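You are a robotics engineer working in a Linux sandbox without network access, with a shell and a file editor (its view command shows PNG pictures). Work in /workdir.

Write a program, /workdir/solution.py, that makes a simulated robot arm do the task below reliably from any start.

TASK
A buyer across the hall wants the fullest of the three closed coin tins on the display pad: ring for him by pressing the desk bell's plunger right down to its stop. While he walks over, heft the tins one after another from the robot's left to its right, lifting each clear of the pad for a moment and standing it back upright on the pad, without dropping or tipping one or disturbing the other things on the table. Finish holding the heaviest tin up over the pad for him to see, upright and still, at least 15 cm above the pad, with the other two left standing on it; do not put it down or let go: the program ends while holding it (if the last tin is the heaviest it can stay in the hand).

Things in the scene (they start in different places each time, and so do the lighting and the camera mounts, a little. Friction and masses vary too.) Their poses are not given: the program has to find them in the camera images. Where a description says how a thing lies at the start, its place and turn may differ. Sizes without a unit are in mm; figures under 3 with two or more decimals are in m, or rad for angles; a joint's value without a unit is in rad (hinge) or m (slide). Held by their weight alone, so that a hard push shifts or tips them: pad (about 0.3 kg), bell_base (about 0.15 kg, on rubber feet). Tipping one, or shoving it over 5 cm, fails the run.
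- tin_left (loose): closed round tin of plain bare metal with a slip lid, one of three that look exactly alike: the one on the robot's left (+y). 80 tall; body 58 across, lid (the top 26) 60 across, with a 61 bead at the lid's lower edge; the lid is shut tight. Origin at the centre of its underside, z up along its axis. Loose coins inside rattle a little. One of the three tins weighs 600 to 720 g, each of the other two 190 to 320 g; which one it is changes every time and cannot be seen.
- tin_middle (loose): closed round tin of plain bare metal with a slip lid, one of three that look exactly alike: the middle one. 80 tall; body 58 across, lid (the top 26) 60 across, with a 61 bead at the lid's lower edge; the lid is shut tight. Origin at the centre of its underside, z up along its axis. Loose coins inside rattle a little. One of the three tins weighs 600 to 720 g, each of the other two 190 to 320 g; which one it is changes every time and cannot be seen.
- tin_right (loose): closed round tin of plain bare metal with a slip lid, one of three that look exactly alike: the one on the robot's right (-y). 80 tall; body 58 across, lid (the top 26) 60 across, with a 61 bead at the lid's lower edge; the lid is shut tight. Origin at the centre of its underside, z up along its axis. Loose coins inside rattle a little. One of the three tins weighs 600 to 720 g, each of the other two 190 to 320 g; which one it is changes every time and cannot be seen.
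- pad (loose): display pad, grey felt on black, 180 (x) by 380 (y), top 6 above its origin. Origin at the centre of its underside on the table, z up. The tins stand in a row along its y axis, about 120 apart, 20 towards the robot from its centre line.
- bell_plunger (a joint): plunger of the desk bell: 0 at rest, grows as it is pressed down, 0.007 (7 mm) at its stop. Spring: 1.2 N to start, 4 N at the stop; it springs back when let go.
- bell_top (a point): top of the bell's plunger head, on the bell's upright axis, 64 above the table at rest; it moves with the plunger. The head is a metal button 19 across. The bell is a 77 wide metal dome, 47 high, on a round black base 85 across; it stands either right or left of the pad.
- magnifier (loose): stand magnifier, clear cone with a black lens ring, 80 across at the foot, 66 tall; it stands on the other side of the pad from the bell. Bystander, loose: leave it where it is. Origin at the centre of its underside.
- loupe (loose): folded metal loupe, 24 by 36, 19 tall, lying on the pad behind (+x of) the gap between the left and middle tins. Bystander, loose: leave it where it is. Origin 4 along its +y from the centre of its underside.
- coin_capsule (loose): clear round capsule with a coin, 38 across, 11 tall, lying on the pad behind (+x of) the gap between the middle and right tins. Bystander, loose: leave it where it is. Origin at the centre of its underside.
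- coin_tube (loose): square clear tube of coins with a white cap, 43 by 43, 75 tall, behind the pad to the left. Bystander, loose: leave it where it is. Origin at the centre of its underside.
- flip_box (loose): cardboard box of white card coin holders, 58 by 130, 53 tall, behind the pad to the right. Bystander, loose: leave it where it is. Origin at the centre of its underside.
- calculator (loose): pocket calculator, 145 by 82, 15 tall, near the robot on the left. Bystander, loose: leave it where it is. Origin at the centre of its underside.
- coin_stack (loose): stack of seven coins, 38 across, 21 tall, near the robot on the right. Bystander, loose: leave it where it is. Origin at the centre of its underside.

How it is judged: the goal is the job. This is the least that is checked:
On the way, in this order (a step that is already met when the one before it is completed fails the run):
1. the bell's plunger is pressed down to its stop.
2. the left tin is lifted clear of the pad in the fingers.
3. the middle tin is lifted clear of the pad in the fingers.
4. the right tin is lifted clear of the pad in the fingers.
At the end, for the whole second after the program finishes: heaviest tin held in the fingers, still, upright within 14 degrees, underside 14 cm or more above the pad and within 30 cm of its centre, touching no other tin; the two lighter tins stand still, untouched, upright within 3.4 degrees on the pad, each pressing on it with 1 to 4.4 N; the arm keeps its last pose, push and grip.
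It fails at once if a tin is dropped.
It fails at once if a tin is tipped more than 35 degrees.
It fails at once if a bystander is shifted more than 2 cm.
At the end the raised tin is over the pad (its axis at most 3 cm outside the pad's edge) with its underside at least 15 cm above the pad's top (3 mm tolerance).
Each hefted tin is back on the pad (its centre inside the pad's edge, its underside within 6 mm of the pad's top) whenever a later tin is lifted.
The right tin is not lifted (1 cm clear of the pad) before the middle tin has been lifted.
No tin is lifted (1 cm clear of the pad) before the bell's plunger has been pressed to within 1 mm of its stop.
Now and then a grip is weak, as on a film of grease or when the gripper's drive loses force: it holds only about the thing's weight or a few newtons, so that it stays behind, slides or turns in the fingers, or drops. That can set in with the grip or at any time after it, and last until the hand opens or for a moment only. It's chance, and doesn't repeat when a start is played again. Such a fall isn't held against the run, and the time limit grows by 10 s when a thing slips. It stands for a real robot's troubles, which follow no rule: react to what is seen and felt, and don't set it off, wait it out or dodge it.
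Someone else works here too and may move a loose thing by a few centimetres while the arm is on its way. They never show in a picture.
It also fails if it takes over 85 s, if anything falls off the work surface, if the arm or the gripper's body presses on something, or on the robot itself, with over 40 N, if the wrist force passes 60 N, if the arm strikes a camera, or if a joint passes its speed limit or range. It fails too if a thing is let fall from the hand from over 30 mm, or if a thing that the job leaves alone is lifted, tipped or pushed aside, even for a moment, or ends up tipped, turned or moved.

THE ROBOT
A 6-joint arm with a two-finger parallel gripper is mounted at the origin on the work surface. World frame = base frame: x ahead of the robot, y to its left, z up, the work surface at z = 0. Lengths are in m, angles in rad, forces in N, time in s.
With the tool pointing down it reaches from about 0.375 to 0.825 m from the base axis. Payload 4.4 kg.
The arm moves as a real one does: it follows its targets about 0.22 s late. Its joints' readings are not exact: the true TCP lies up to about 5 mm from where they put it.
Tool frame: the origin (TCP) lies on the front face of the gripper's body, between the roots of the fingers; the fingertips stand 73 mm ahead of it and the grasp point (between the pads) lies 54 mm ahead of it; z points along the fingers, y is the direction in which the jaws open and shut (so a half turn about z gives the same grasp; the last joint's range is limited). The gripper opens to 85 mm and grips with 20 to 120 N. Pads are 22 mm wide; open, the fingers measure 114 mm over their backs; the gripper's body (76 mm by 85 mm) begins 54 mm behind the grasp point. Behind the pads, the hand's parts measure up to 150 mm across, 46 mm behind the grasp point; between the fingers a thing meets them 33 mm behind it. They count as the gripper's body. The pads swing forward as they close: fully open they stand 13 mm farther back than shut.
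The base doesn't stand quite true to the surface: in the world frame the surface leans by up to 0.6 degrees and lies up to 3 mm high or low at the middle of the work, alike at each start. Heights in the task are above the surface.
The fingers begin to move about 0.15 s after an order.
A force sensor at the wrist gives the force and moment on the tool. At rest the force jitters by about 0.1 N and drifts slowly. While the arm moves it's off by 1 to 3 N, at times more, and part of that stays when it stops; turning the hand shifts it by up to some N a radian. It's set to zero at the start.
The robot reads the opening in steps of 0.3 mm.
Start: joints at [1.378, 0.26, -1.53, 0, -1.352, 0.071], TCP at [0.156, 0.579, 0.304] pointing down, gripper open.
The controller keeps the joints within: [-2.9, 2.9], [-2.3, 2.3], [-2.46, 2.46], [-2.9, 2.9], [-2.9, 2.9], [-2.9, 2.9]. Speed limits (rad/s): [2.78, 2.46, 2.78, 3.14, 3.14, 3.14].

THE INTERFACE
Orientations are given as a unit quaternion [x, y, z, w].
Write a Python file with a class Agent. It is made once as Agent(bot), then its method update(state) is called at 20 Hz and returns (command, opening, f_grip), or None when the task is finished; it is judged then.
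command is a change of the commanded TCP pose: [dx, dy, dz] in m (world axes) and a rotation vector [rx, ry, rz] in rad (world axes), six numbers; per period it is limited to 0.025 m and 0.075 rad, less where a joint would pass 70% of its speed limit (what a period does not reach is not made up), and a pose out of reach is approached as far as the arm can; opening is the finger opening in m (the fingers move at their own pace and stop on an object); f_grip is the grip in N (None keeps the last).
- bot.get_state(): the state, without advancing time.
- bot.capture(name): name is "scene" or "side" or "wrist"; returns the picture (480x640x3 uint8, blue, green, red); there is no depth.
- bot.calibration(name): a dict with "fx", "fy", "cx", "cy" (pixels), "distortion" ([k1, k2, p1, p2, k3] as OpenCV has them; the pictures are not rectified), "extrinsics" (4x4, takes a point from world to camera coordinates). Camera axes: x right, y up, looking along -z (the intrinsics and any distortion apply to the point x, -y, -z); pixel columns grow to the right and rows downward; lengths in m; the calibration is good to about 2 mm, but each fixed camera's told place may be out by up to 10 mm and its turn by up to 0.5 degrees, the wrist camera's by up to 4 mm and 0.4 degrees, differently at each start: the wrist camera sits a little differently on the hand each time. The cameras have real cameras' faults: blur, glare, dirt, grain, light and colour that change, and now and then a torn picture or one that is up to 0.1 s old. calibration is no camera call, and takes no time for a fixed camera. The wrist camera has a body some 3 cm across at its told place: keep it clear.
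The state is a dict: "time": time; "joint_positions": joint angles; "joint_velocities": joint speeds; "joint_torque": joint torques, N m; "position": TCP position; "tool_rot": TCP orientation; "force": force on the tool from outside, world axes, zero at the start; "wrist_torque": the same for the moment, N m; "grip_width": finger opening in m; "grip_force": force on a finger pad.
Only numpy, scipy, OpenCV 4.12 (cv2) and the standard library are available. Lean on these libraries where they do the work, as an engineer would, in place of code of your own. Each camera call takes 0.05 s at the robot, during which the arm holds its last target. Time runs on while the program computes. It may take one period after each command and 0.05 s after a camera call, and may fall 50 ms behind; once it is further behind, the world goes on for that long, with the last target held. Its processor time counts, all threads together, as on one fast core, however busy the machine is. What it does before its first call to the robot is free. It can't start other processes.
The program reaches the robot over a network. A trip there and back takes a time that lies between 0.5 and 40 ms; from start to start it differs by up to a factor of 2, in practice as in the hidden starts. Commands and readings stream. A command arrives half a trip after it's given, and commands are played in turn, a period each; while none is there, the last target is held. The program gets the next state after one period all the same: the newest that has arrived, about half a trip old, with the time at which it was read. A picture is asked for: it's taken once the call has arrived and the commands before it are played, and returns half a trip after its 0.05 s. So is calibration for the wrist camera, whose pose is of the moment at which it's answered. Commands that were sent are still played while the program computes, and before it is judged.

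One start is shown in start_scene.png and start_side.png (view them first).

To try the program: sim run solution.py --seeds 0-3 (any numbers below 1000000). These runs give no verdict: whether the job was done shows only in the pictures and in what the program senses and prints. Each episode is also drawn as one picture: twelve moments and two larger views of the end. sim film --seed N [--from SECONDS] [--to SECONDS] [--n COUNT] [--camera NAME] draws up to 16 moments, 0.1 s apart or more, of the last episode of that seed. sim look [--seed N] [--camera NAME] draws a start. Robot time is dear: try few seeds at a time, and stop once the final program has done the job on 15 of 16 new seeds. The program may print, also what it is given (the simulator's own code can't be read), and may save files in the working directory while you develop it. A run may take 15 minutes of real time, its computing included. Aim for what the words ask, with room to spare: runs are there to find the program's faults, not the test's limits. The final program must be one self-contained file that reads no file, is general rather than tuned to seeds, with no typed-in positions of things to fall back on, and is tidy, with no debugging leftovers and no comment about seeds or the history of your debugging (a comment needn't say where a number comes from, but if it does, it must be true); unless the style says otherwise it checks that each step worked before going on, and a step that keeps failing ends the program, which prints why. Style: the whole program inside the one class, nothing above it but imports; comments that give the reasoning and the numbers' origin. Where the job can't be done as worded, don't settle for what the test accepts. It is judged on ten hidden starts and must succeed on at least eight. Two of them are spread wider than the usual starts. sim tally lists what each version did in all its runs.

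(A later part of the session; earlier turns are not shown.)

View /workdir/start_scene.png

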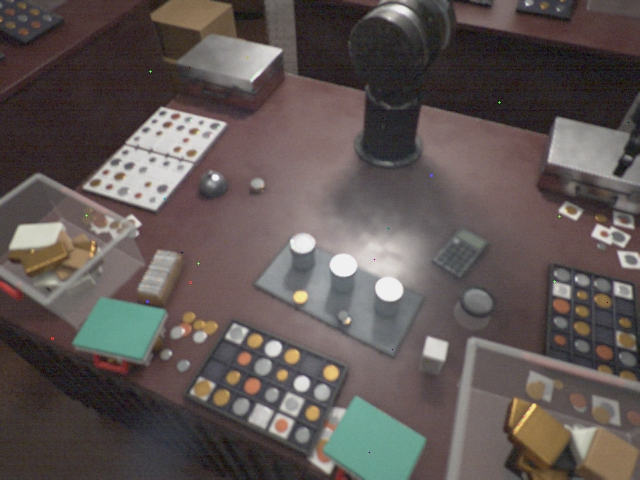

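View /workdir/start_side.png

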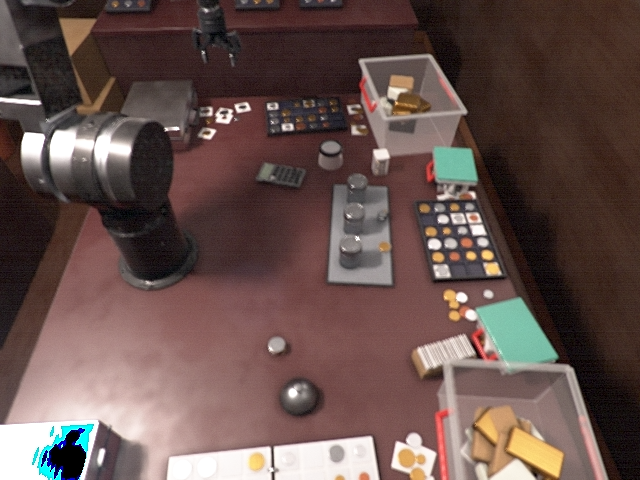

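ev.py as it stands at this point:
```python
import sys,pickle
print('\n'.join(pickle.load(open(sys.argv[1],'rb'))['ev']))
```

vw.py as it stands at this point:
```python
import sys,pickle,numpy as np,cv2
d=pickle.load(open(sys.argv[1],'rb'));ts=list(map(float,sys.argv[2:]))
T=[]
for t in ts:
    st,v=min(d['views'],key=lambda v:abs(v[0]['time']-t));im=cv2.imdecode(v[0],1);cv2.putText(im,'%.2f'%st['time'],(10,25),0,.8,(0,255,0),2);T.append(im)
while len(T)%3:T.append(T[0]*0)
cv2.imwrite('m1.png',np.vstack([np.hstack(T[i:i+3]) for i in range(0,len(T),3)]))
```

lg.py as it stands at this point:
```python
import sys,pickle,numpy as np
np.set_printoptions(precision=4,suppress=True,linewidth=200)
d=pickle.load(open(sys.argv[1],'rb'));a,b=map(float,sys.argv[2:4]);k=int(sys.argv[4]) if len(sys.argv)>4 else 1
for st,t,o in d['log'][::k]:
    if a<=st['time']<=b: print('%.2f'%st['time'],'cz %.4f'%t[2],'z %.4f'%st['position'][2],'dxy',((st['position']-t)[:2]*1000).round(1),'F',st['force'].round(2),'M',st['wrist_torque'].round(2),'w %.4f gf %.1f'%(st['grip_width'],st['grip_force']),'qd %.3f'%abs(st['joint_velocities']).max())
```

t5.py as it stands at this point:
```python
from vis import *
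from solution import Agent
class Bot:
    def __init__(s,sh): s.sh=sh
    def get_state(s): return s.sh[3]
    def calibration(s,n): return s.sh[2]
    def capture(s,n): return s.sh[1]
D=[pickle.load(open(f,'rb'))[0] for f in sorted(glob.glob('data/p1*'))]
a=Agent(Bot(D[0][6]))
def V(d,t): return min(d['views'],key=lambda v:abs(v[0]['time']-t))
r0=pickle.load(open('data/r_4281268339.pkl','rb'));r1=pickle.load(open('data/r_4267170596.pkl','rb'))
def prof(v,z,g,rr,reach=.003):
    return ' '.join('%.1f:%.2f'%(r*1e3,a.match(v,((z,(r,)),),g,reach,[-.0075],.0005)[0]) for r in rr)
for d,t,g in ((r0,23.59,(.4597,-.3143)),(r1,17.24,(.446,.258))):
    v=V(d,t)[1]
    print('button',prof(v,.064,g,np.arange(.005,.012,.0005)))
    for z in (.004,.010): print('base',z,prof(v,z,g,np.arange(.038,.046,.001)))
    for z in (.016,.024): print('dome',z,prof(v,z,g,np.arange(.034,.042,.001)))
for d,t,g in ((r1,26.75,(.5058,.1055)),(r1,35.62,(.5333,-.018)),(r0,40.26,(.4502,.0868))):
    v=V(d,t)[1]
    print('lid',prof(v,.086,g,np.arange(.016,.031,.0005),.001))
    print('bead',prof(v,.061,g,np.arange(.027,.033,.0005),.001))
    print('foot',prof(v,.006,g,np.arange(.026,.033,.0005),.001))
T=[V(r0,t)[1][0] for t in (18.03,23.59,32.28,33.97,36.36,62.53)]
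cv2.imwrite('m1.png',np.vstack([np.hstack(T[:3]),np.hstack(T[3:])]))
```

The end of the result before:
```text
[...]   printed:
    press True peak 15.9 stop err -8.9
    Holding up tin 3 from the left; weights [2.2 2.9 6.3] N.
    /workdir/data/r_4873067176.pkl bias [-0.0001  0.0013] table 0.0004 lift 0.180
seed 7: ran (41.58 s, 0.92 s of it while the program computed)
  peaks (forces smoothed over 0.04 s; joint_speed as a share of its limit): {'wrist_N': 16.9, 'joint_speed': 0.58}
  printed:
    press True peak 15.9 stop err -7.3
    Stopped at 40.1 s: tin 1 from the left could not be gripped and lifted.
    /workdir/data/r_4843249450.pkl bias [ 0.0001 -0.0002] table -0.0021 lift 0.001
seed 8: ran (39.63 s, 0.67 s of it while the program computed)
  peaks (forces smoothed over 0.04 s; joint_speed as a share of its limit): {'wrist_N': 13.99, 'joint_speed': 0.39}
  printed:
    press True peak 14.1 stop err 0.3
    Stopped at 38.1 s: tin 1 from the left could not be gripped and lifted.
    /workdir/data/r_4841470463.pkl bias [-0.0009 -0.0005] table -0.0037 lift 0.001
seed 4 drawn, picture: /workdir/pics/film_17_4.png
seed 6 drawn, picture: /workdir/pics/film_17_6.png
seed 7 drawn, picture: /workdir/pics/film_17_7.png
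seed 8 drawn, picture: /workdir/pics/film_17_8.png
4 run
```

```bash
cd /workdir; for f in 4875852001 4843249450 4841470463 4873067176; do echo $f; python3 ev.py data/r_$f.pkl | grep -v peaks| head -42; done; python3 vw.py data/r_4843249450.pkl 10.5 13.5 15 17.7 26 28; cp m1.png m2.png;  python3 vw.py data/r_4841470463.pkl 10.5 26 28; python3 -c "
import cv2,numpy as np
cv2.imwrite('m1.png',np.vstack([cv2.imread('m2.png'),cv2.imread('m1.png')]))"
```

View /workdir/m1.png

```text
4875852001
7.40 pad [ 0.7438  0.538   0.091  -0.1745]
10.43 match lid reach 0.05 score 0.67 [0.522  0.0955] d [-1.  3.] lvl -0.0150
10.43 match lid reach 0.007 score 0.69 [0.5235 0.095 ] d [ 1.5 -0.5] lvl -0.0120
13.07 match lid reach 0.05 score 0.59 [0.5249 0.0944] d [-3.  1.] lvl -0.0150
13.07 match lid reach 0.007 score 0.73 [0.5249 0.0939] d [ 0.  -0.5] lvl -0.0120
14.45 match lid reach 0.05 score 0.71 [0.5225 0.0944] d [-4. -4.] lvl -0.0150
14.45 match lid reach 0.007 score 0.73 [0.5235 0.0954] d [1. 1.] lvl -0.0120
17.48 match bell reach 0.05 score 0.67 [0.3978 0.4335] d [-1.  7.] lvl -0.0129
17.48 match bell reach 0.007 score 0.56 [0.3978 0.4335] d [0. 0.] lvl -0.0129
17.48 match lens reach 0.02 score 0.47 [0.4145 0.4262] d [15. -7.] lvl -0.0029
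17.48 match bell reach 0.02 score 0.61 [0.3975 0.4332] d [-2.  0.] lvl -0.0129
27.61 match lid reach 0.05 score 0.63 [0.5386 0.2087] d [-9. -7.] lvl -0.0129
27.61 match lid reach 0.007 score 0.72 [0.5391 0.2092] d [0.5 0.5] lvl -0.0129
29.44 match tin reach 0.007 score 0.23 [-0.0027  0.0015] d [-3.  2.] lvl 0.0000
29.44 match tin reach 0.045 score 0.27 [-0.0037  0.0025] d [-4.  3.] lvl 0.0000
29.44 match tin reach 0.007 score 0.22 [-0.0027  0.0015] d [-3.  2.] lvl 0.0000
29.44 match tin reach 0.045 score 0.26 [-0.0037  0.0015] d [-4.  2.] lvl 0.0000
30.18 match tin reach 0.007 score 0.21 [-0.0027  0.0015] d [-3.  2.] lvl 0.0060
30.18 match tin reach 0.007 score 0.21 [-0.0027  0.0015] d [-3.  2.] lvl 0.0060
31.81 match tin reach 0.0005 score 0.21 [-0.0027  0.0015] d [0. 0.] lvl 0.0090
31.81 weight 0 1.95
31.81 match tin reach 0.0005 score 0.21 [-0.0027  0.0015] d [0. 0.] lvl 0.0090
32.10 match tin reach 0.0005 score 0.21 [-0.0027  0.0015] d [0. 0.] lvl 0.0090
32.29 match tin reach 0.0005 score 0.21 [-0.0027  0.0015] d [0. 0.] lvl 0.0090
32.48 match tin reach 0.0005 score 0.21 [-0.0027  0.0015] d [0. 0.] lvl 0.0090
32.68 match tin reach 0.0005 score 0.20 [-0.0027  0.0015] d [0. 0.] lvl 0.0090
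32.88 match tin reach 0.0005 score 0.21 [-0.0027  0.0015] d [0. 0.] lvl 0.0090
33.07 match tin reach 0.0005 score 0.21 [-0.0027  0.0015] d [0. 0.] lvl 0.0090
33.26 match tin reach 0.0005 score 0.21 [-0.0027  0.0015] d [0. 0.] lvl 0.0090
33.47 match tin reach 0.0005 score 0.21 [-0.0027  0.0015] d [0. 0.] lvl 0.0090
33.66 match tin reach 0.0005 score 0.21 [-0.0027  0.0015] d [0. 0.] lvl 0.0090
33.85 match tin reach 0.0005 score 0.21 [-0.0027  0.0015] d [0. 0.] lvl 0.0090
34.04 match tin reach 0.0005 score 0.21 [-0.0027  0.0015] d [0. 0.] lvl 0.0090
34.24 match tin reach 0.0005 score 0.21 [-0.0027  0.0015] d [0. 0.] lvl 0.0090
34.43 match tin reach 0.0005 score 0.21 [-0.0027  0.0015] d [0. 0.] lvl 0.0090
38.02 match lid reach 0.05 score 0.54 [0.5233 0.0942] d [-2. -1.] lvl -0.0129
38.02 match lid reach 0.007 score 0.68 [0.5243 0.0952] d [1. 1.] lvl -0.0099
39.91 match tin reach 0.007 score 0.23 [-0.0007  0.0005] d [-1.  1.] lvl 0.0000
39.91 match tin reach 0.045 score 0.26 [-0.0007  0.0005] d [-1.  1.] lvl 0.0000
40.55 match tin reach 0.007 score 0.25 [-0.0027  0.0015] d [-3.  2.] lvl 0.0060
40.55 match tin reach 0.007 score 0.25 [-0.0027  0.0015] d [-3.  2.] lvl 0.0060
42.18 match tin reach 0.0005 score 0.22 [-0.0027  0.0015] d [0. 0.] lvl 0.0120
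4843249450
7.42 pad [ 0.7817  0.484   0.136  -0.1047]
10.81 match lid reach 0.05 score 0.75 [0.472 0.14 ] d [-3.  4.] lvl -0.0100
10.81 match lid reach 0.007 score 0.78 [0.472 0.14 ] d [0. 0.] lvl -0.0130
13.43 match lid reach 0.05 score 0.58 [0.477  0.1382] d [0. 0.] lvl -0.0050
13.43 match lid reach 0.007 score 0.66 [0.4755 0.1362] d [-1.5 -2. ] lvl -0.0080
14.80 match lid reach 0.05 score 0.77 [0.4725 0.1383] d [-4. -1.] lvl -0.0150
14.80 match lid reach 0.007 score 0.81 [0.472  0.1388] d [-0.5  0.5] lvl -0.0120
17.67 match bell reach 0.05 score 0.62 [0.4081 0.4442] d [2. 8.] lvl -0.0121
17.67 match bell reach 0.007 score 0.50 [0.4071 0.4437] d [-1.  -0.5] lvl -0.0121
17.67 match lens reach 0.02 score 0.43 [0.4182 0.4374] d [ 7.5 -4.5] lvl -0.0071
17.67 match bell reach 0.02 score 0.51 [0.4082 0.4434] d [-2.5  1.5] lvl -0.0071
28.88 match lid reach 0.05 score 0.55 [0.4798 0.2651] d [2. 0.] lvl -0.0071
28.88 match lid reach 0.007 score 0.69 [0.4793 0.2651] d [-0.5  0. ] lvl -0.0071
30.69 match tin reach 0.007 score 0.26 [-0.0019  0.0012] d [-2.  1.] lvl 0.0000
30.69 match tin reach 0.045 score 0.33 [-0.0019  0.0012] d [-2.  1.] lvl 0.0000
30.69 match tin reach 0.007 score 0.26 [-0.0019  0.0012] d [-2.  1.] lvl 0.0000
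30.69 match tin reach 0.045 score 0.33 [-0.0019  0.0012] d [-2.  1.] lvl 0.0000
32.11 match lid reach 0.05 score 0.57 [0.4801 0.2651] d [ 0. -2.] lvl -0.0071
32.11 match lid reach 0.007 score 0.67 [0.4796 0.2651] d [-0.5  0. ] lvl -0.0071
33.93 match tin reach 0.007 score 0.26 [-0.0019  0.0012] d [-2.  1.] lvl 0.0000
33.93 match tin reach 0.045 score 0.31 [-0.0029  0.0012] d [-3.  1.] lvl 0.0000
33.93 match tin reach 0.007 score 0.26 [-0.0019  0.0012] d [-2.  1.] lvl 0.0000
33.93 match tin reach 0.045 score 0.31 [-0.0059  0.0002] d [-6.  0.] lvl 0.0040
35.05 match lid reach 0.05 score 0.56 [0.4805 0.2652] d [ 0. -2.] lvl -0.0071
35.05 match lid reach 0.007 score 0.67 [0.48   0.2652] d [-0.5  0. ] lvl -0.0071
36.87 match tin reach 0.007 score 0.26 [-0.0019  0.0022] d [-2.  2.] lvl 0.0000
36.87 match tin reach 0.045 score 0.32 [-0.0059  0.0012] d [-6.  1.] lvl 0.0040
36.87 match tin reach 0.007 score 0.26 [-0.0019  0.0022] d [-2.  2.] lvl 0.0000
36.87 match tin reach 0.045 score 0.32 [-0.0019  0.0022] d [-2.  2.] lvl 0.0000
38.28 match lid reach 0.05 score 0.56 [0.4809 0.2653] d [ 0. -2.] lvl -0.0071
38.28 match lid reach 0.007 score 0.67 [0.4794 0.2653] d [-1.5  0. ] lvl -0.0071
40.10 match tin reach 0.007 score 0.25 [-0.0019  0.0012] d [-2.  1.] lvl 0.0000
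40.10 match tin reach 0.045 score 0.31 [-0.0019  0.0012] d [-2.  1.] lvl 0.0000
40.10 match tin reach 0.007 score 0.25 [-0.0019  0.0012] d [-2.  1.] lvl 0.0000
40.10 match tin reach 0.045 score 0.30 [-0.0019  0.0012] d [-2.  1.] lvl 0.0000
4841470463
7.38 pad [0.7641 0.5605 0.0145 0.1047]
10.10 match lid reach 0.05 score 0.72 [0.533 0.014] d [1. 4.] lvl -0.0150
10.10 match lid reach 0.007 score 0.70 [0.534  0.0135] d [ 1.  -0.5] lvl -0.0120
12.68 match lid reach 0.05 score 0.67 [0.5363 0.0078] d [-2. -4.] lvl -0.0100
12.68 match lid reach 0.007 score 0.75 [0.5373 0.0098] d [1. 2.] lvl -0.0070
13.99 match lid reach 0.05 score 0.71 [0.5352 0.0106] d [-3. -2.] lvl -0.0100
13.99 match lid reach 0.007 score 0.74 [0.5347 0.0111] d [-0.5  0.5] lvl -0.0100
16.87 match bell reach 0.05 score 0.59 [ 0.5781 -0.3575] d [8. 4.] lvl -0.0037
16.87 match bell reach 0.007 score 0.55 [ 0.5781 -0.357 ] d [0.  0.5] lvl -0.0037
16.87 match lens reach 0.02 score 0.50 [ 0.592 -0.363] d [13.  -5.5] lvl -0.0087
16.87 match bell reach 0.02 score 0.58 [ 0.578 -0.357] d [-1.   0.5] lvl -0.0037
26.90 match lid reach 0.05 score 0.64 [0.5386 0.1271] d [ 4. -2.] lvl -0.0087
26.90 match lid reach 0.007 score 0.75 [0.5386 0.1276] d [0.  0.5] lvl -0.0087
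28.72 match tin reach 0.007 score 0.29 [-0.0039  0.0015] d [-3.  1.] lvl 0.0040
28.72 match tin reach 0.045 score 0.33 [-0.0029  0.0025] d [-2.  2.] lvl 0.0000
28.72 match tin reach 0.007 score 0.29 [-0.0029  0.0025] d [-2.  2.] lvl 0.0040
28.72 match tin reach 0.045 score 0.33 [-0.0019  0.0025] d [-1.  2.] lvl 0.0040
30.14 match lid reach 0.05 score 0.64 [0.5379 0.1258] d [-1. -4.] lvl -0.0137
30.14 match lid reach 0.007 score 0.71 [0.5384 0.1273] d [0.5 1.5] lvl -0.0107
31.96 match tin reach 0.007 score 0.29 [-0.0029  0.0025] d [-2.  2.] lvl 0.0040
31.96 match tin reach 0.045 score 0.34 [-0.0029  0.0025] d [-2.  2.] lvl 0.0000
31.96 match tin reach 0.007 score 0.30 [-0.0029  0.0025] d [-2.  2.] lvl 0.0040
31.96 match tin reach 0.045 score 0.34 [-0.0029  0.0025] d [-2.  2.] lvl 0.0040
33.38 match lid reach 0.05 score 0.66 [0.5381 0.1275] d [-1. -3.] lvl -0.0087
33.38 match lid reach 0.007 score 0.75 [0.5391 0.129 ] d [1.  1.5] lvl -0.0057
35.20 match tin reach 0.007 score 0.30 [-0.0029  0.0025] d [-2.  2.] lvl 0.0000
35.20 match tin reach 0.045 score 0.35 [-0.0039  0.0025] d [-3.  2.] lvl 0.0040
35.20 match tin reach 0.007 score 0.30 [-0.0029  0.0025] d [-2.  2.] lvl 0.0000
35.20 match tin reach 0.045 score 0.34 [-0.0039  0.0025] d [-3.  2.] lvl 0.0040
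36.33 match lid reach 0.05 score 0.64 [0.5382 0.1269] d [-1. -3.] lvl -0.0087
36.33 match lid reach 0.007 score 0.75 [0.5397 0.1289] d [1.5 2. ] lvl -0.0057
38.14 match tin reach 0.007 score 0.29 [-0.0029  0.0035] d [-2.  3.] lvl 0.0000
38.14 match tin reach 0.045 score 0.35 [-0.0029  0.0025] d [-2.  2.] lvl 0.0000
38.14 match tin reach 0.007 score 0.29 [-0.0029  0.0035] d [-2.  3.] lvl 0.0000
38.14 match tin reach 0.045 score 0.34 [-0.0029  0.0025] d [-2.  2.] lvl 0.0000
4873067176
7.46 pad [ 0.5686  0.457  -0.035  -0.0349]
10.33 match lid reach 0.05 score 0.68 [ 0.4405 -0.0365] d [0. 3.] lvl -0.0100
10.33 match lid reach 0.007 score 0.72 [ 0.442  -0.0375] d [ 1.5 -1. ] lvl -0.0070
12.90 match lid reach 0.05 score 0.62 [ 0.4456 -0.0394] d [ 1. -1.] lvl -0.0050
12.90 match lid reach 0.007 score 0.75 [ 0.4456 -0.0394] d [0. 0.] lvl -0.0050
14.21 match lid reach 0.05 score 0.68 [ 0.4442 -0.0374] d [-2.  0.] lvl -0.0050
14.21 match lid reach 0.007 score 0.77 [ 0.4442 -0.0369] d [0.  0.5] lvl -0.0050
17.07 match bell reach 0.05 score 0.47 [0.5139 0.2912] d [0. 5.] lvl -0.0046
17.07 match bell reach 0.007 score 0.40 [0.5129 0.2917] d [-1.   0.5] lvl -0.0076
17.07 match lens reach 0.02 score 0.28 [0.5296 0.2859] d [13.5 -6. ] lvl 0.0004
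17.07 match bell reach 0.02 score 0.40 [0.5131 0.2919] d [-3.  0.] lvl -0.0046
28.73 match lid reach 0.05 score 0.63 [0.4578 0.0903] d [4. 1.] lvl -0.0046
28.73 match lid reach 0.007 score 0.75 [0.4583 0.0898] d [ 0.5 -0.5] lvl -0.0046
30.54 match tin reach 0.007 score 0.20 [-0.0051  0.0017] d [-5.  3.] lvl 0.0040
30.54 match tin reach 0.045 score 0.23 [-0.0031  0.0007] d [-3.  2.] lvl 0.0000
31.17 match tin reach 0.007 score 0.22 [-0.0051  0.0007] d [-5.  2.] lvl 0.0030
31.17 match tin reach 0.007 score 0.21 [-0.0031 -0.0003] d [-3.  1.] lvl 0.0000
32.78 match tin reach 0.0005 score 0.17 [-0.0051  0.0007] d [0. 0.] lvl 0.0030
32.78 weight 0 2.21
32.78 match tin reach 0.0005 score 0.18 [-0.0051  0.0007] d [0. 0.] lvl 0.0180
33.04 match tin reach 0.0005 score 0.18 [-0.0051  0.0007] d [0. 0.] lvl 0.0030
38.62 match lid reach 0.05 score 0.59 [ 0.4452 -0.0394] d [-1. -2.] lvl -0.0046
38.62 match lid reach 0.007 score 0.67 [ 0.4452 -0.0389] d [0.  0.5] lvl -0.0046
40.43 match tin reach 0.007 score 0.23 [-0.0021 -0.0013] d [-2.  0.] lvl 0.0040
40.43 match tin reach 0.045 score 0.26 [-0.0021 -0.0013] d [-2.  0.] lvl 0.0040
41.07 match tin reach 0.007 score 0.25 [-0.0041 -0.0003] d [-4.  1.] lvl 0.0060
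41.07 match tin reach 0.007 score 0.25 [-0.0041 -0.0003] d [-4.  1.] lvl 0.0060
42.67 match tin reach 0.0005 score 0.25 [-0.0041 -0.0003] d [0. 0.] lvl 0.0090
42.67 weight 1 2.87
42.67 match tin reach 0.0005 score 0.25 [-0.0041 -0.0003] d [0. 0.] lvl 0.0090
42.88 match tin reach 0.0005 score 0.25 [-0.0041 -0.0003] d [0. 0.] lvl 0.0090
43.12 match tin reach 0.0005 score 0.27 [-0.0041 -0.0003] d [0. 0.] lvl 0.0090
43.35 match tin reach 0.0005 score 0.25 [-0.0041 -0.0003] d [0. 0.] lvl 0.0090
43.58 match tin reach 0.0005 score 0.28 [-0.0041 -0.0003] d [0. 0.] lvl 0.0090
43.81 match tin reach 0.0005 score 0.27 [-0.0041 -0.0003] d [0. 0.] lvl 0.0090
44.04 match tin reach 0.0005 score 0.27 [-0.0041 -0.0003] d [0. 0.] lvl 0.0090
44.27 match tin reach 0.0005 score 0.28 [-0.0041 -0.0003] d [0. 0.] lvl 0.0090
44.50 match tin reach 0.0005 score 0.27 [-0.0041 -0.0003] d [0. 0.] lvl 0.0090
47.83 match lid reach 0.05 score 0.56 [ 0.4268 -0.1417] d [3. 0.] lvl -0.0046
47.83 match lid reach 0.007 score 0.67 [ 0.4273 -0.1397] d [0.5 2. ] lvl -0.0016
49.64 match tin reach 0.007 score 0.22 [-0.0031 -0.0013] d [-3.  0.] lvl 0.0040
49.64 match tin reach 0.045 score 0.25 [-0.0031 -0.0013] d [-3.  0.] lvl 0.0040
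```

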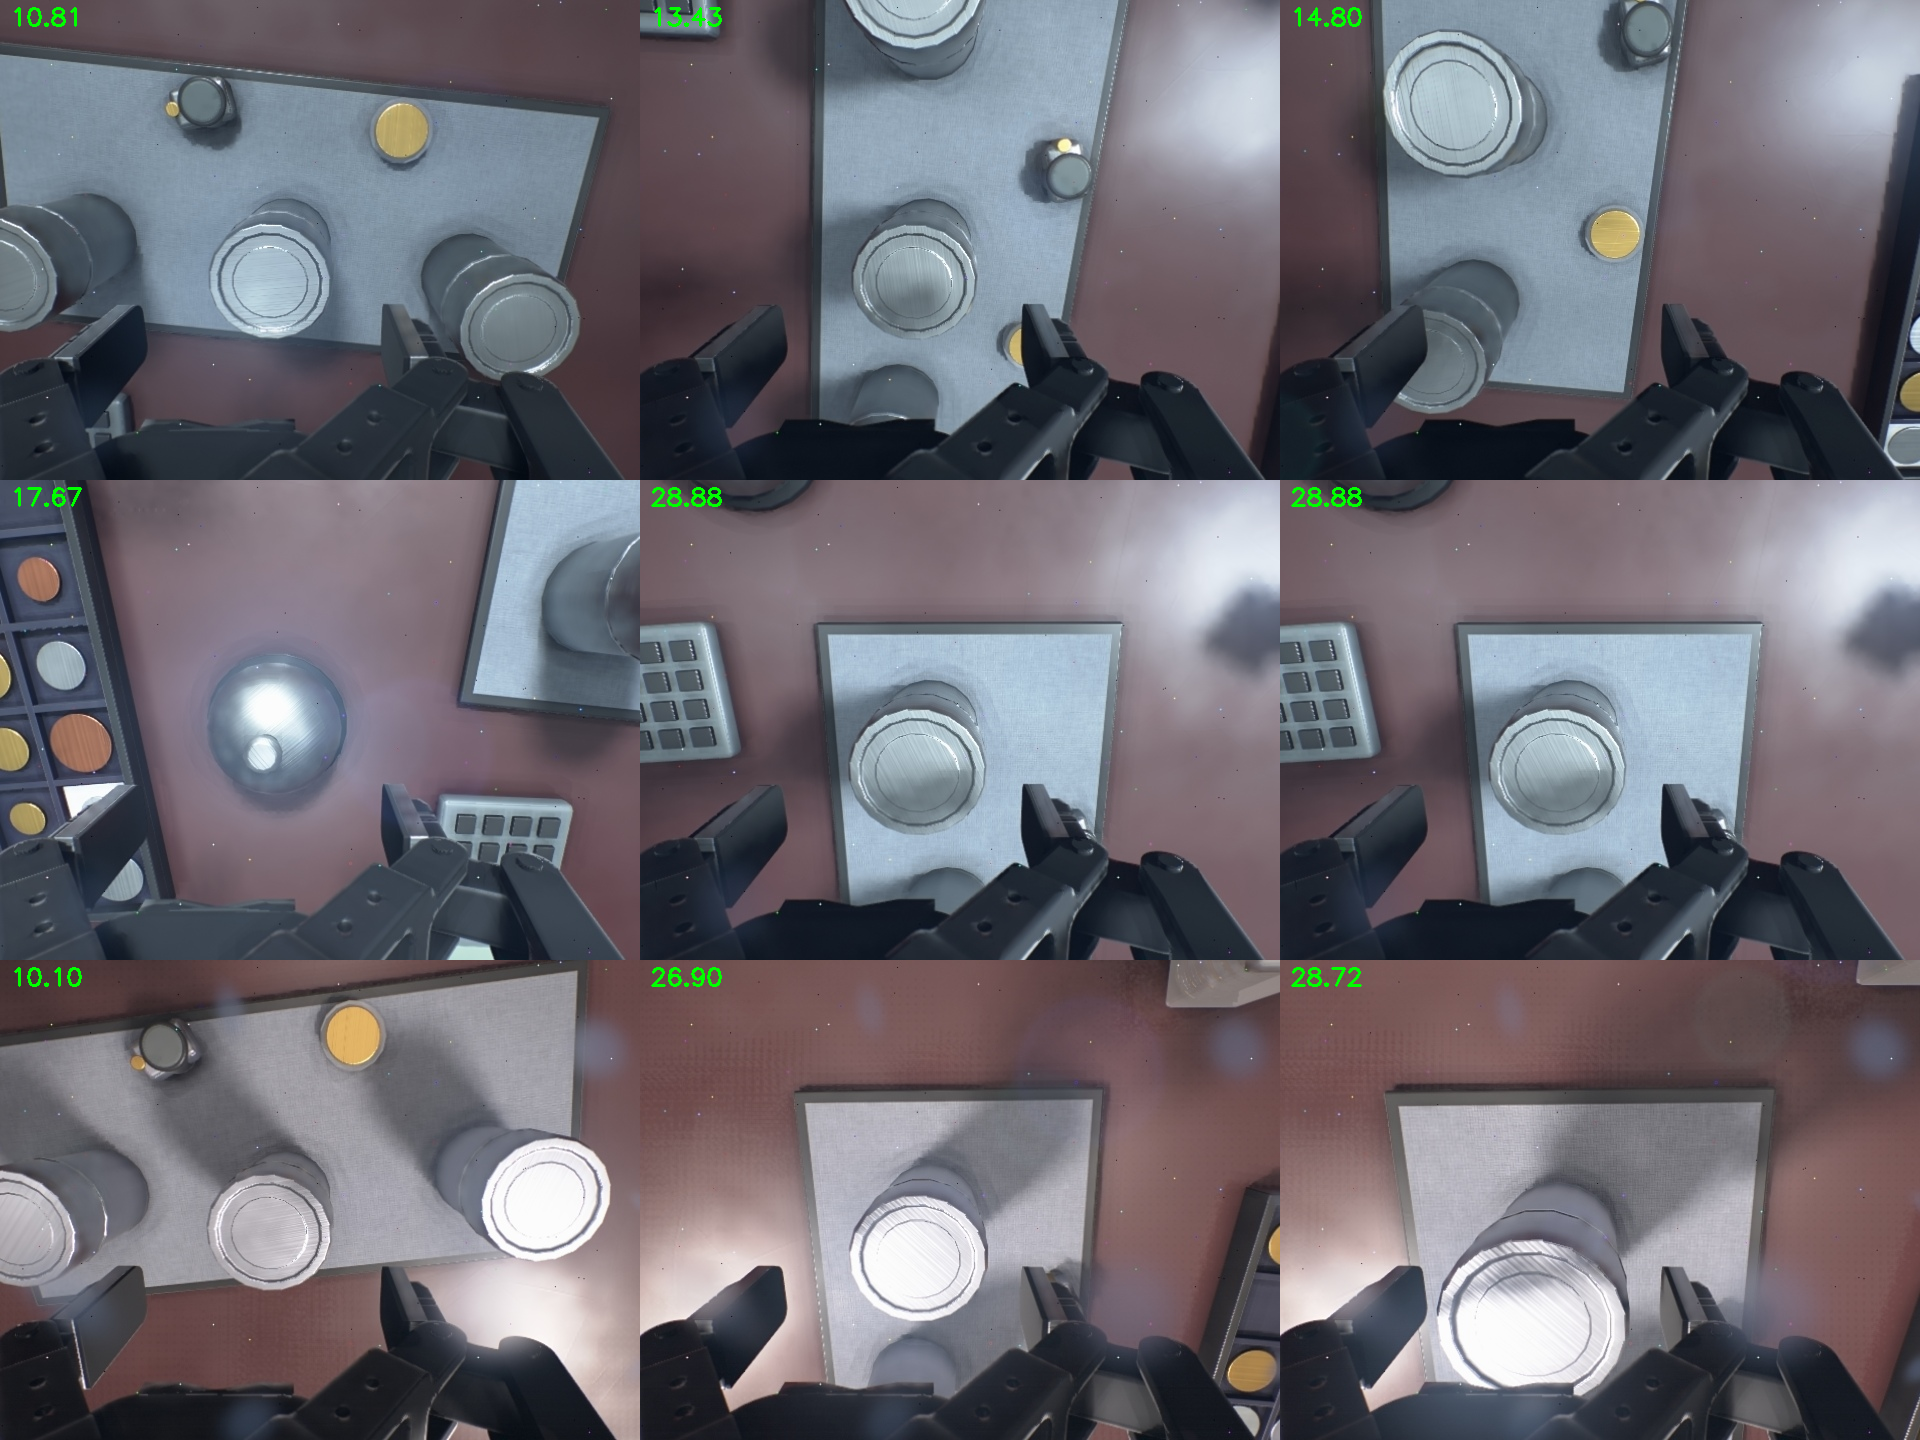

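```bash
cd /workdir; cat > t9.py <<'E'
exec(open('t5.py').read().split("for d,t,g in")[0])
import sys
def load(f):
    d=pickle.load(open(f,'rb'))
    d['views']=[(st,(v[0] if v[0].ndim==3 else cv2.imdecode(v[0],1),v[1])) for st,v in d['views']];return d
def patch(im,P,drop):
    step=.0005
    W=P@np.array([[0,step,-.002],[step,0,-.020],[0,0,.034+drop],[0,0,1]])
    top=cv2.warpPerspective(im,W,(80,72),flags=cv2.WARP_INVERSE_MAP|cv2.INTER_LINEAR)
    g=cv2.GaussianBlur(cv2.cvtColor(top,cv2.COLOR_BGR2GRAY).astype('f'),(0,0),1.)
    m=np.sqrt(cv2.magnitude(cv2.Sobel(g,-1,1,0),cv2.Sobel(g,-1,0,1)))
    return cv2.GaussianBlur(m,(0,0),1.5)-cv2.GaussianBlur(m,(0,0),8)
drops=np.arange(-.009,.06,.0015)
T=[]
for f in sorted(glob.glob('data/r_*')):
    d=load(f);ref=None;out=[];hover=None;off=[]
    for st,(im,_) in d['views']:
        w=st['grip_width']
        if w>.08:
            ref=None
            if .13<st['position'][2]<.18: hover=(st,im)
            if st['position'][2]<.125:
                m=a.match((im,d['P']@np.diag([1,-1,-1,1])),a.TIN,(0,0),.045,[-.118,-.122,-.126]);off.append('%.2f:%.0f'%(m[0],1e3*np.linalg.norm(m[1])))
            continue
        def tr(im):
            s=np.array([cv2.matchTemplate(patch(im,d['P'],x),ref,cv2.TM_CCOEFF_NORMED)[0,0] for x in drops]);i=s.argmax()
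            return '%.0f:%.2f/%.2f'%(drops[i]*1e3,s[i],s[abs(drops-drops[i])>.004].max())
        if ref is None:
            ref=patch(im,d['P'],0);T.append(np.clip(ref*30+128,0,255));out.append('\n   [hover %.0f -> %s]'%(1e3*(hover[0]['position'][2]-st['position'][2]),tr(hover[1])))
        else: out.append(tr(im))
    print(f,*off[::2],*out)
while len(T)%8:T.append(T[0]*0)
cv2.imwrite('m1.png',cv2.resize(np.vstack([np.hstack(T[i:i+8]) for i in range(0,len(T),8)]),None,fx=2,fy=2))
E
python3 t9.py
```

```text
data/r_4267170596.pkl 0.33:6 0.34:6 
   [hover 59 -> 55:0.18/0.10] -0:0.97/0.14 
   [hover 59 -> 40:0.12/0.09] -0:0.98/0.25 
   [hover 58 -> 43:0.13/0.12] -0:0.96/0.26 -0:0.92/0.20
data/r_4281268339.pkl 0.35:5 0.37:4 
   [hover 59 -> 54:0.10/0.05] -0:0.96/0.15 
   [hover 58 -> 30:0.11/0.09] -0:0.98/0.19 
   [hover 58 -> 36:0.56/0.29] -0:0.97/0.25 
   [hover 59 -> 58:0.89/0.55] -0:0.97/0.22 -0:0.88/0.24
data/r_4606894011.pkl 0.23:4 0.22:4 0.28:6 0.27:4 0.29:3 0.28:3 
   [hover 48 -> 49:0.52/0.42] -0:1.00/0.51 -0:0.87/0.53 -0:0.86/0.53
data/r_4628611143.pkl 0.39:4 0.30:3 
   [hover 49 -> 58:0.61/0.41] -0:1.00/0.29 -0:0.98/0.34 -0:0.98/0.34 
   [hover 48 -> 58:0.23/0.10] -0:1.00/0.37 -0:0.96/0.37 -0:0.96/0.36 
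   [hover 48 -> 54:0.17/0.14] -0:1.00/0.39 -0:0.99/0.43 -0:0.99/0.43 
   [hover 50 -> 48:0.61/0.41] -0:1.00/0.27 -0:0.98/0.32 -0:0.97/0.35 -0:0.97/0.34 -0:0.97/0.34 -0:0.94/0.35 -0:0.94/0.35 -0:0.92/0.34 -0:0.92/0.34 -0:0.93/0.36 -0:0.94/0.36 -0:0.94/0.37 -0:0.94/0.37 -0:0.94/0.39 -0:0.94/0.38 -0:0.92/0.39 -0:0.93/0.38 -0:0.93/0.39 -0:0.92/0.39
data/r_4633151539.pkl 0.41:1 0.37:2 
   [hover 49 -> 57:0.54/0.34] -0:1.00/0.32 -0:0.96/0.29 -0:0.96/0.29 -0:0.96/0.30 -0:0.96/0.29 -0:0.98/0.32 -0:0.99/0.32 -0:0.99/0.32 -0:0.99/0.32 -0:0.99/0.32 -0:0.99/0.32 -0:0.99/0.32 -0:0.99/0.32 -0:1.00/0.32 
   [hover 48 -> 45:0.74/0.52] -0:1.00/0.43 -0:0.97/0.43 -0:0.97/0.43 
   [hover 48 -> 52:0.92/0.66] -0:1.00/0.45 -0:0.99/0.46 -0:0.99/0.46 
   [hover 50 -> 51:0.65/0.42] -0:1.00/0.33 -0:0.96/0.31 -0:0.96/0.34 -0:0.95/0.33 -0:0.95/0.33 -0:0.94/0.32 -0:0.94/0.31 -0:0.94/0.31 -0:0.95/0.30 -0:0.96/0.30 -0:0.95/0.31 -0:0.95/0.31 -0:0.94/0.31 -0:0.94/0.31 -0:0.94/0.32 -0:0.94/0.33 -0:0.93/0.33 -0:0.93/0.33 -0:0.93/0.33
data/r_4841470463.pkl 0.35:6 0.34:5 0.35:6 0.35:4
data/r_4843249450.pkl 0.32:2 0.30:6 0.31:3 0.30:3
data/r_4873067176.pkl 0.24:17 0.26:4 
   [hover 48 -> 34:0.16/0.13] -0:0.95/0.46 -0:0.88/0.43 -0:0.87/0.42 -0:0.86/0.45 
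   [hover 48 -> 48:0.74/0.47] -0:0.96/0.29 -0:0.94/0.29 -0:0.93/0.35 -0:0.93/0.33 -0:0.94/0.35 -0:0.94/0.31 -0:0.95/0.30 -0:0.96/0.28 -0:0.97/0.28 -0:0.96/0.29 -0:0.96/0.32 
   [hover 47 -> 40:0.19/0.17] -0:0.95/0.31 -0:0.92/0.26 -0:0.92/0.29 -0:0.92/0.29 -0:0.91/0.28 -0:0.91/0.26 -0:0.85/0.24 -0:0.88/0.23 -0:0.91/0.28 -0:0.92/0.30 -0:0.92/0.29 -0:0.91/0.31 -0:0.90/0.29 -0:0.90/0.28 -0:0.90/0.29 -0:0.89/0.31 -0:0.89/0.34 -0:0.88/0.32
data/r_4875852001.pkl 0.27:4 0.25:1 0.29:2 0.30:1 0.30:1 0.30:1 
   [hover 48 -> 25:0.28/0.23] -0:0.99/0.38 -0:0.92/0.41 -0:0.93/0.41 -0:0.93/0.40 -0:0.93/0.41 -0:0.93/0.41 -0:0.95/0.41 -0:0.96/0.40 -0:0.96/0.39 -0:0.94/0.38 -0:0.96/0.40 -0:0.96/0.40 -0:0.97/0.40 -0:0.97/0.39 -0:0.97/0.39 -0:0.98/0.40 
   [hover 47 -> 52:0.52/0.44] -0:0.99/0.57 4:0.66/0.46 4:0.65/0.47 4:0.66/0.47 4:0.66/0.47 4:0.65/0.46 4:0.65/0.46 4:0.67/0.48 4:0.68/0.48 4:0.68/0.47 4:0.69/0.47 4:0.69/0.48 4:0.67/0.47 4:0.68/0.47 4:0.69/0.47
[ WARN:0@8.294] global loadsave.cpp:1063 imwrite_ Unsupported depth image for selected encoder is fallbacked to CV_8U.
```

```bash
cd /workdir; python3 lg.py data/r_4875852001.pkl 39.8 46 2; python3 vw.py data/r_4875852001.pkl 39.9 40.55 42.18
```

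View /workdir/m1.png

```text
39.81 cz 0.1101 z 0.1113 dxy [ 0.5 -0.7] F [ 0.14  0.22 -0.11] M [ 0.01  0.   -0.  ] w 0.0851 gf 0.0 qd 0.003
39.91 cz 0.1101 z 0.1112 dxy [ 0.5 -0.7] F [ 0.21  0.22 -0.02] M [0.02 0.   0.  ] w 0.0851 gf 0.0 qd 0.002
40.10 cz 0.1101 z 0.1112 dxy [0.3 0.2] F [0.06 0.19 0.03] M [ 0.02 -0.01 -0.  ] w 0.0851 gf 0.0 qd 0.010
40.20 cz 0.1101 z 0.1109 dxy [0.1 0.5] F [ 0.2   0.17 -0.01] M [ 0.02 -0.01 -0.01] w 0.0846 gf 0.0 qd 0.007
40.30 cz 0.1101 z 0.1105 dxy [-0.1  0.5] F [ 0.21 -0.15  0.02] M [-0.01  0.01 -0.  ] w 0.0716 gf 0.0 qd 0.007
40.40 cz 0.1101 z 0.1105 dxy [0.1 0.5] F [-3.68 -1.57 23.08] M [-0.27  0.77  0.  ] w 0.0593 gf 27.3 qd 0.008
40.50 cz 0.1101 z 0.1104 dxy [0.1 0.5] F [-2.89 -1.38 27.1 ] M [-0.18  0.57  0.  ] w 0.0593 gf 27.6 qd 0.002
40.78 cz 0.1105 z 0.1104 dxy [0.1 0.5] F [-2.96 -1.39 27.22] M [-0.16  0.56 -0.01] w 0.0593 gf 27.6 qd 0.001
40.88 cz 0.1135 z 0.1104 dxy [0.1 0.5] F [-2.95 -1.27 27.26] M [-0.19  0.57  0.01] w 0.0593 gf 27.6 qd 0.001
40.98 cz 0.1184 z 0.1104 dxy [0.1 0.5] F [-2.93 -1.21 27.32] M [-0.17  0.58 -0.  ] w 0.0593 gf 27.6 qd 0.002
41.08 cz 0.1241 z 0.1104 dxy [0.1 0.5] F [-2.95 -1.18 26.84] M [-0.17  0.56  0.  ] w 0.0593 gf 27.6 qd 0.001
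41.18 cz 0.1295 z 0.1111 dxy [-0.8  0.3] F [ 1.1  -0.08 -6.48] M [-0.04 -0.14 -0.  ] w 0.0593 gf 33.9 qd 0.102
41.28 cz 0.1335 z 0.1144 dxy [-3.1 -0.3] F [ 0.49 -0.25 -7.36] M [-0.02  0.02 -0.  ] w 0.0593 gf 33.9 qd 0.124
41.38 cz 0.1351 z 0.1205 dxy [-3.8 -0.5] F [ 0.21 -0.22 -7.11] M [-0.02  0.01  0.01] w 0.0593 gf 33.9 qd 0.131
41.48 cz 0.1351 z 0.1274 dxy [-3.6 -0.5] F [ 0.03 -0.5  -6.85] M [-0.03  0.06 -0.  ] w 0.0593 gf 33.9 qd 0.110
41.58 cz 0.1351 z 0.1331 dxy [-1.6  0.1] F [-0.08  0.13 -6.38] M [-0.02 -0.01  0.  ] w 0.0593 gf 33.9 qd 0.049
41.68 cz 0.1351 z 0.1357 dxy [0.  0.5] F [ 0.13  0.09 -6.77] M [-0.   -0.01  0.02] w 0.0593 gf 33.9 qd 0.025
41.78 cz 0.1351 z 0.1363 dxy [0.3 0.6] F [ 0.43 -0.16 -6.93] M [-0.02 -0.   -0.01] w 0.0593 gf 33.9 qd 0.007
41.88 cz 0.1351 z 0.1363 dxy [0.1 0.5] F [ 0.1  -0.16 -6.93] M [-0.02  0.01  0.02] w 0.0593 gf 33.9 qd 0.004
41.98 cz 0.1351 z 0.1363 dxy [0.  0.5] F [ 0.19 -0.02 -6.94] M [-0.01  0.01  0.01] w 0.0593 gf 33.9 qd 0.002
42.08 cz 0.1351 z 0.1363 dxy [-0.1  0.5] F [-1.36 -0.2  -8.18] M [-0.01  0.3  -0.01] w 0.0591 gf 42.9 qd 0.008
42.18 cz 0.1351 z 0.1365 dxy [0.2 0.5] F [ 0.14 -0.14 -6.95] M [-0.02  0.03  0.01] w 0.0591 gf 42.9 qd 0.009
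42.79 cz 0.1277 z 0.1351 dxy [-0.1  0.5] F [ 0.55 -0.25 -6.79] M [-0.02 -0.01 -0.01] w 0.0591 gf 42.9 qd 0.019
42.99 cz 0.1224 z 0.1314 dxy [-0.1  0.5] F [ 0.39 -0.15 -7.31] M [ 0.01 -0.02  0.  ] w 0.0591 gf 42.9 qd 0.106
43.18 cz 0.1191 z 0.1262 dxy [1.7 0.9] F [-0.03 -0.13 -7.33] M [-0.01 -0.02 -0.  ] w 0.0591 gf 42.9 qd 0.061
43.38 cz 0.1175 z 0.1226 dxy [2.3 1.1] F [ 0.43  0.2  -6.53] M [-0.   -0.02  0.  ] w 0.0591 gf 42.9 qd 0.036
43.57 cz 0.1168 z 0.1190 dxy [0.2 0.5] F [ 0.52 -0.01 -6.88] M [-0.02  0.02 -0.01] w 0.0591 gf 42.9 qd 0.019
43.77 cz 0.1161 z 0.1180 dxy [0.3 0.6] F [ 0.3   0.1  -7.05] M [-0.    0.01  0.  ] w 0.0591 gf 42.9 qd 0.009
44.01 cz 0.1152 z 0.1172 dxy [0.6 0.3] F [ 0.71 -0.05 -6.88] M [-0.02 -0.01  0.02] w 0.0591 gf 42.9 qd 0.008
44.20 cz 0.1145 z 0.1161 dxy [-0.1  0.1] F [ 0.23 -0.29 -6.97] M [-0.01  0.02  0.01] w 0.0591 gf 42.9 qd 0.011
44.39 cz 0.1138 z 0.1153 dxy [-0.3  0.1] F [ 0.08  0.23 -6.95] M [0.01 0.   0.01] w 0.0591 gf 42.9 qd 0.005
44.59 cz 0.1131 z 0.1146 dxy [-0.1  0.1] F [ 0.4   0.06 -6.61] M [ 0.    0.02 -0.01] w 0.0591 gf 42.9 qd 0.006
44.78 cz 0.1128 z 0.1144 dxy [-0.   0.1] F [-1.18 -0.47 10.48] M [-0.02  0.75  0.  ] w 0.0591 gf 44.4 qd 0.004
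44.88 cz 0.1128 z 0.1143 dxy [0.  0.1] F [-2.69 -0.79 13.28] M [-0.07  1.11  0.01] w 0.0591 gf 44.6 qd 0.003
44.98 cz 0.1128 z 0.1143 dxy [0.  0.1] F [-3.49 -1.52 19.31] M [-0.13  1.35  0.02] w 0.0591 gf 45.2 qd 0.002
45.08 cz 0.1128 z 0.1143 dxy [0.  0.1] F [-3.88 -1.41 20.39] M [-0.16  1.44  0.03] w 0.0591 gf 45.2 qd 0.001
45.18 cz 0.1128 z 0.1143 dxy [0.1 0.1] F [-4.17 -1.59 20.42] M [-0.17  1.51  0.02] w 0.0591 gf 45.2 qd 0.002
45.28 cz 0.1128 z 0.1143 dxy [0.1 0.1] F [-4.35 -1.6  20.5 ] M [-0.17  1.54  0.03] w 0.0591 gf 45.3 qd 0.002
45.38 cz 0.1128 z 0.1141 dxy [0.5 0.3] F [0.25 0.15 0.21] M [ 0.01  0.   -0.01] w 0.0660 gf 0.0 qd 0.022
45.48 cz 0.1128 z 0.1137 dxy [0.4 0.2] F [0.27 0.08 0.19] M [ 0.    0.   -0.01] w 0.0795 gf 0.0 qd 0.006
45.58 cz 0.1128 z 0.1134 dxy [0.2 0.2] F [0.14 0.2  0.03] M [-0.    0.01  0.  ] w 0.0849 gf 0.0 qd 0.003
45.68 cz 0.1128 z 0.1133 dxy [0.2 0.2] F [0.07 0.04 0.24] M [-0.   -0.01  0.  ] w 0.0851 gf 0.0 qd 0.002
45.78 cz 0.1181 z 0.1133 dxy [0.2 0.2] F [0.22 0.17 0.38] M [ 0. -0. -0.] w 0.0851 gf 0.0 qd 0.001
45.88 cz 0.1309 z 0.1133 dxy [0.2 0.2] F [0.14 0.21 0.16] M [ 0.   -0.02  0.01] w 0.0851 gf 0.0 qd 0.003
45.98 cz 0.1471 z 0.1137 dxy [-0.5 -0. ] F [ 0.69  0.49 -0.46] M [ 0.01 -0.03 -0.01] w 0.0851 gf 0.0 qd 0.152
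```

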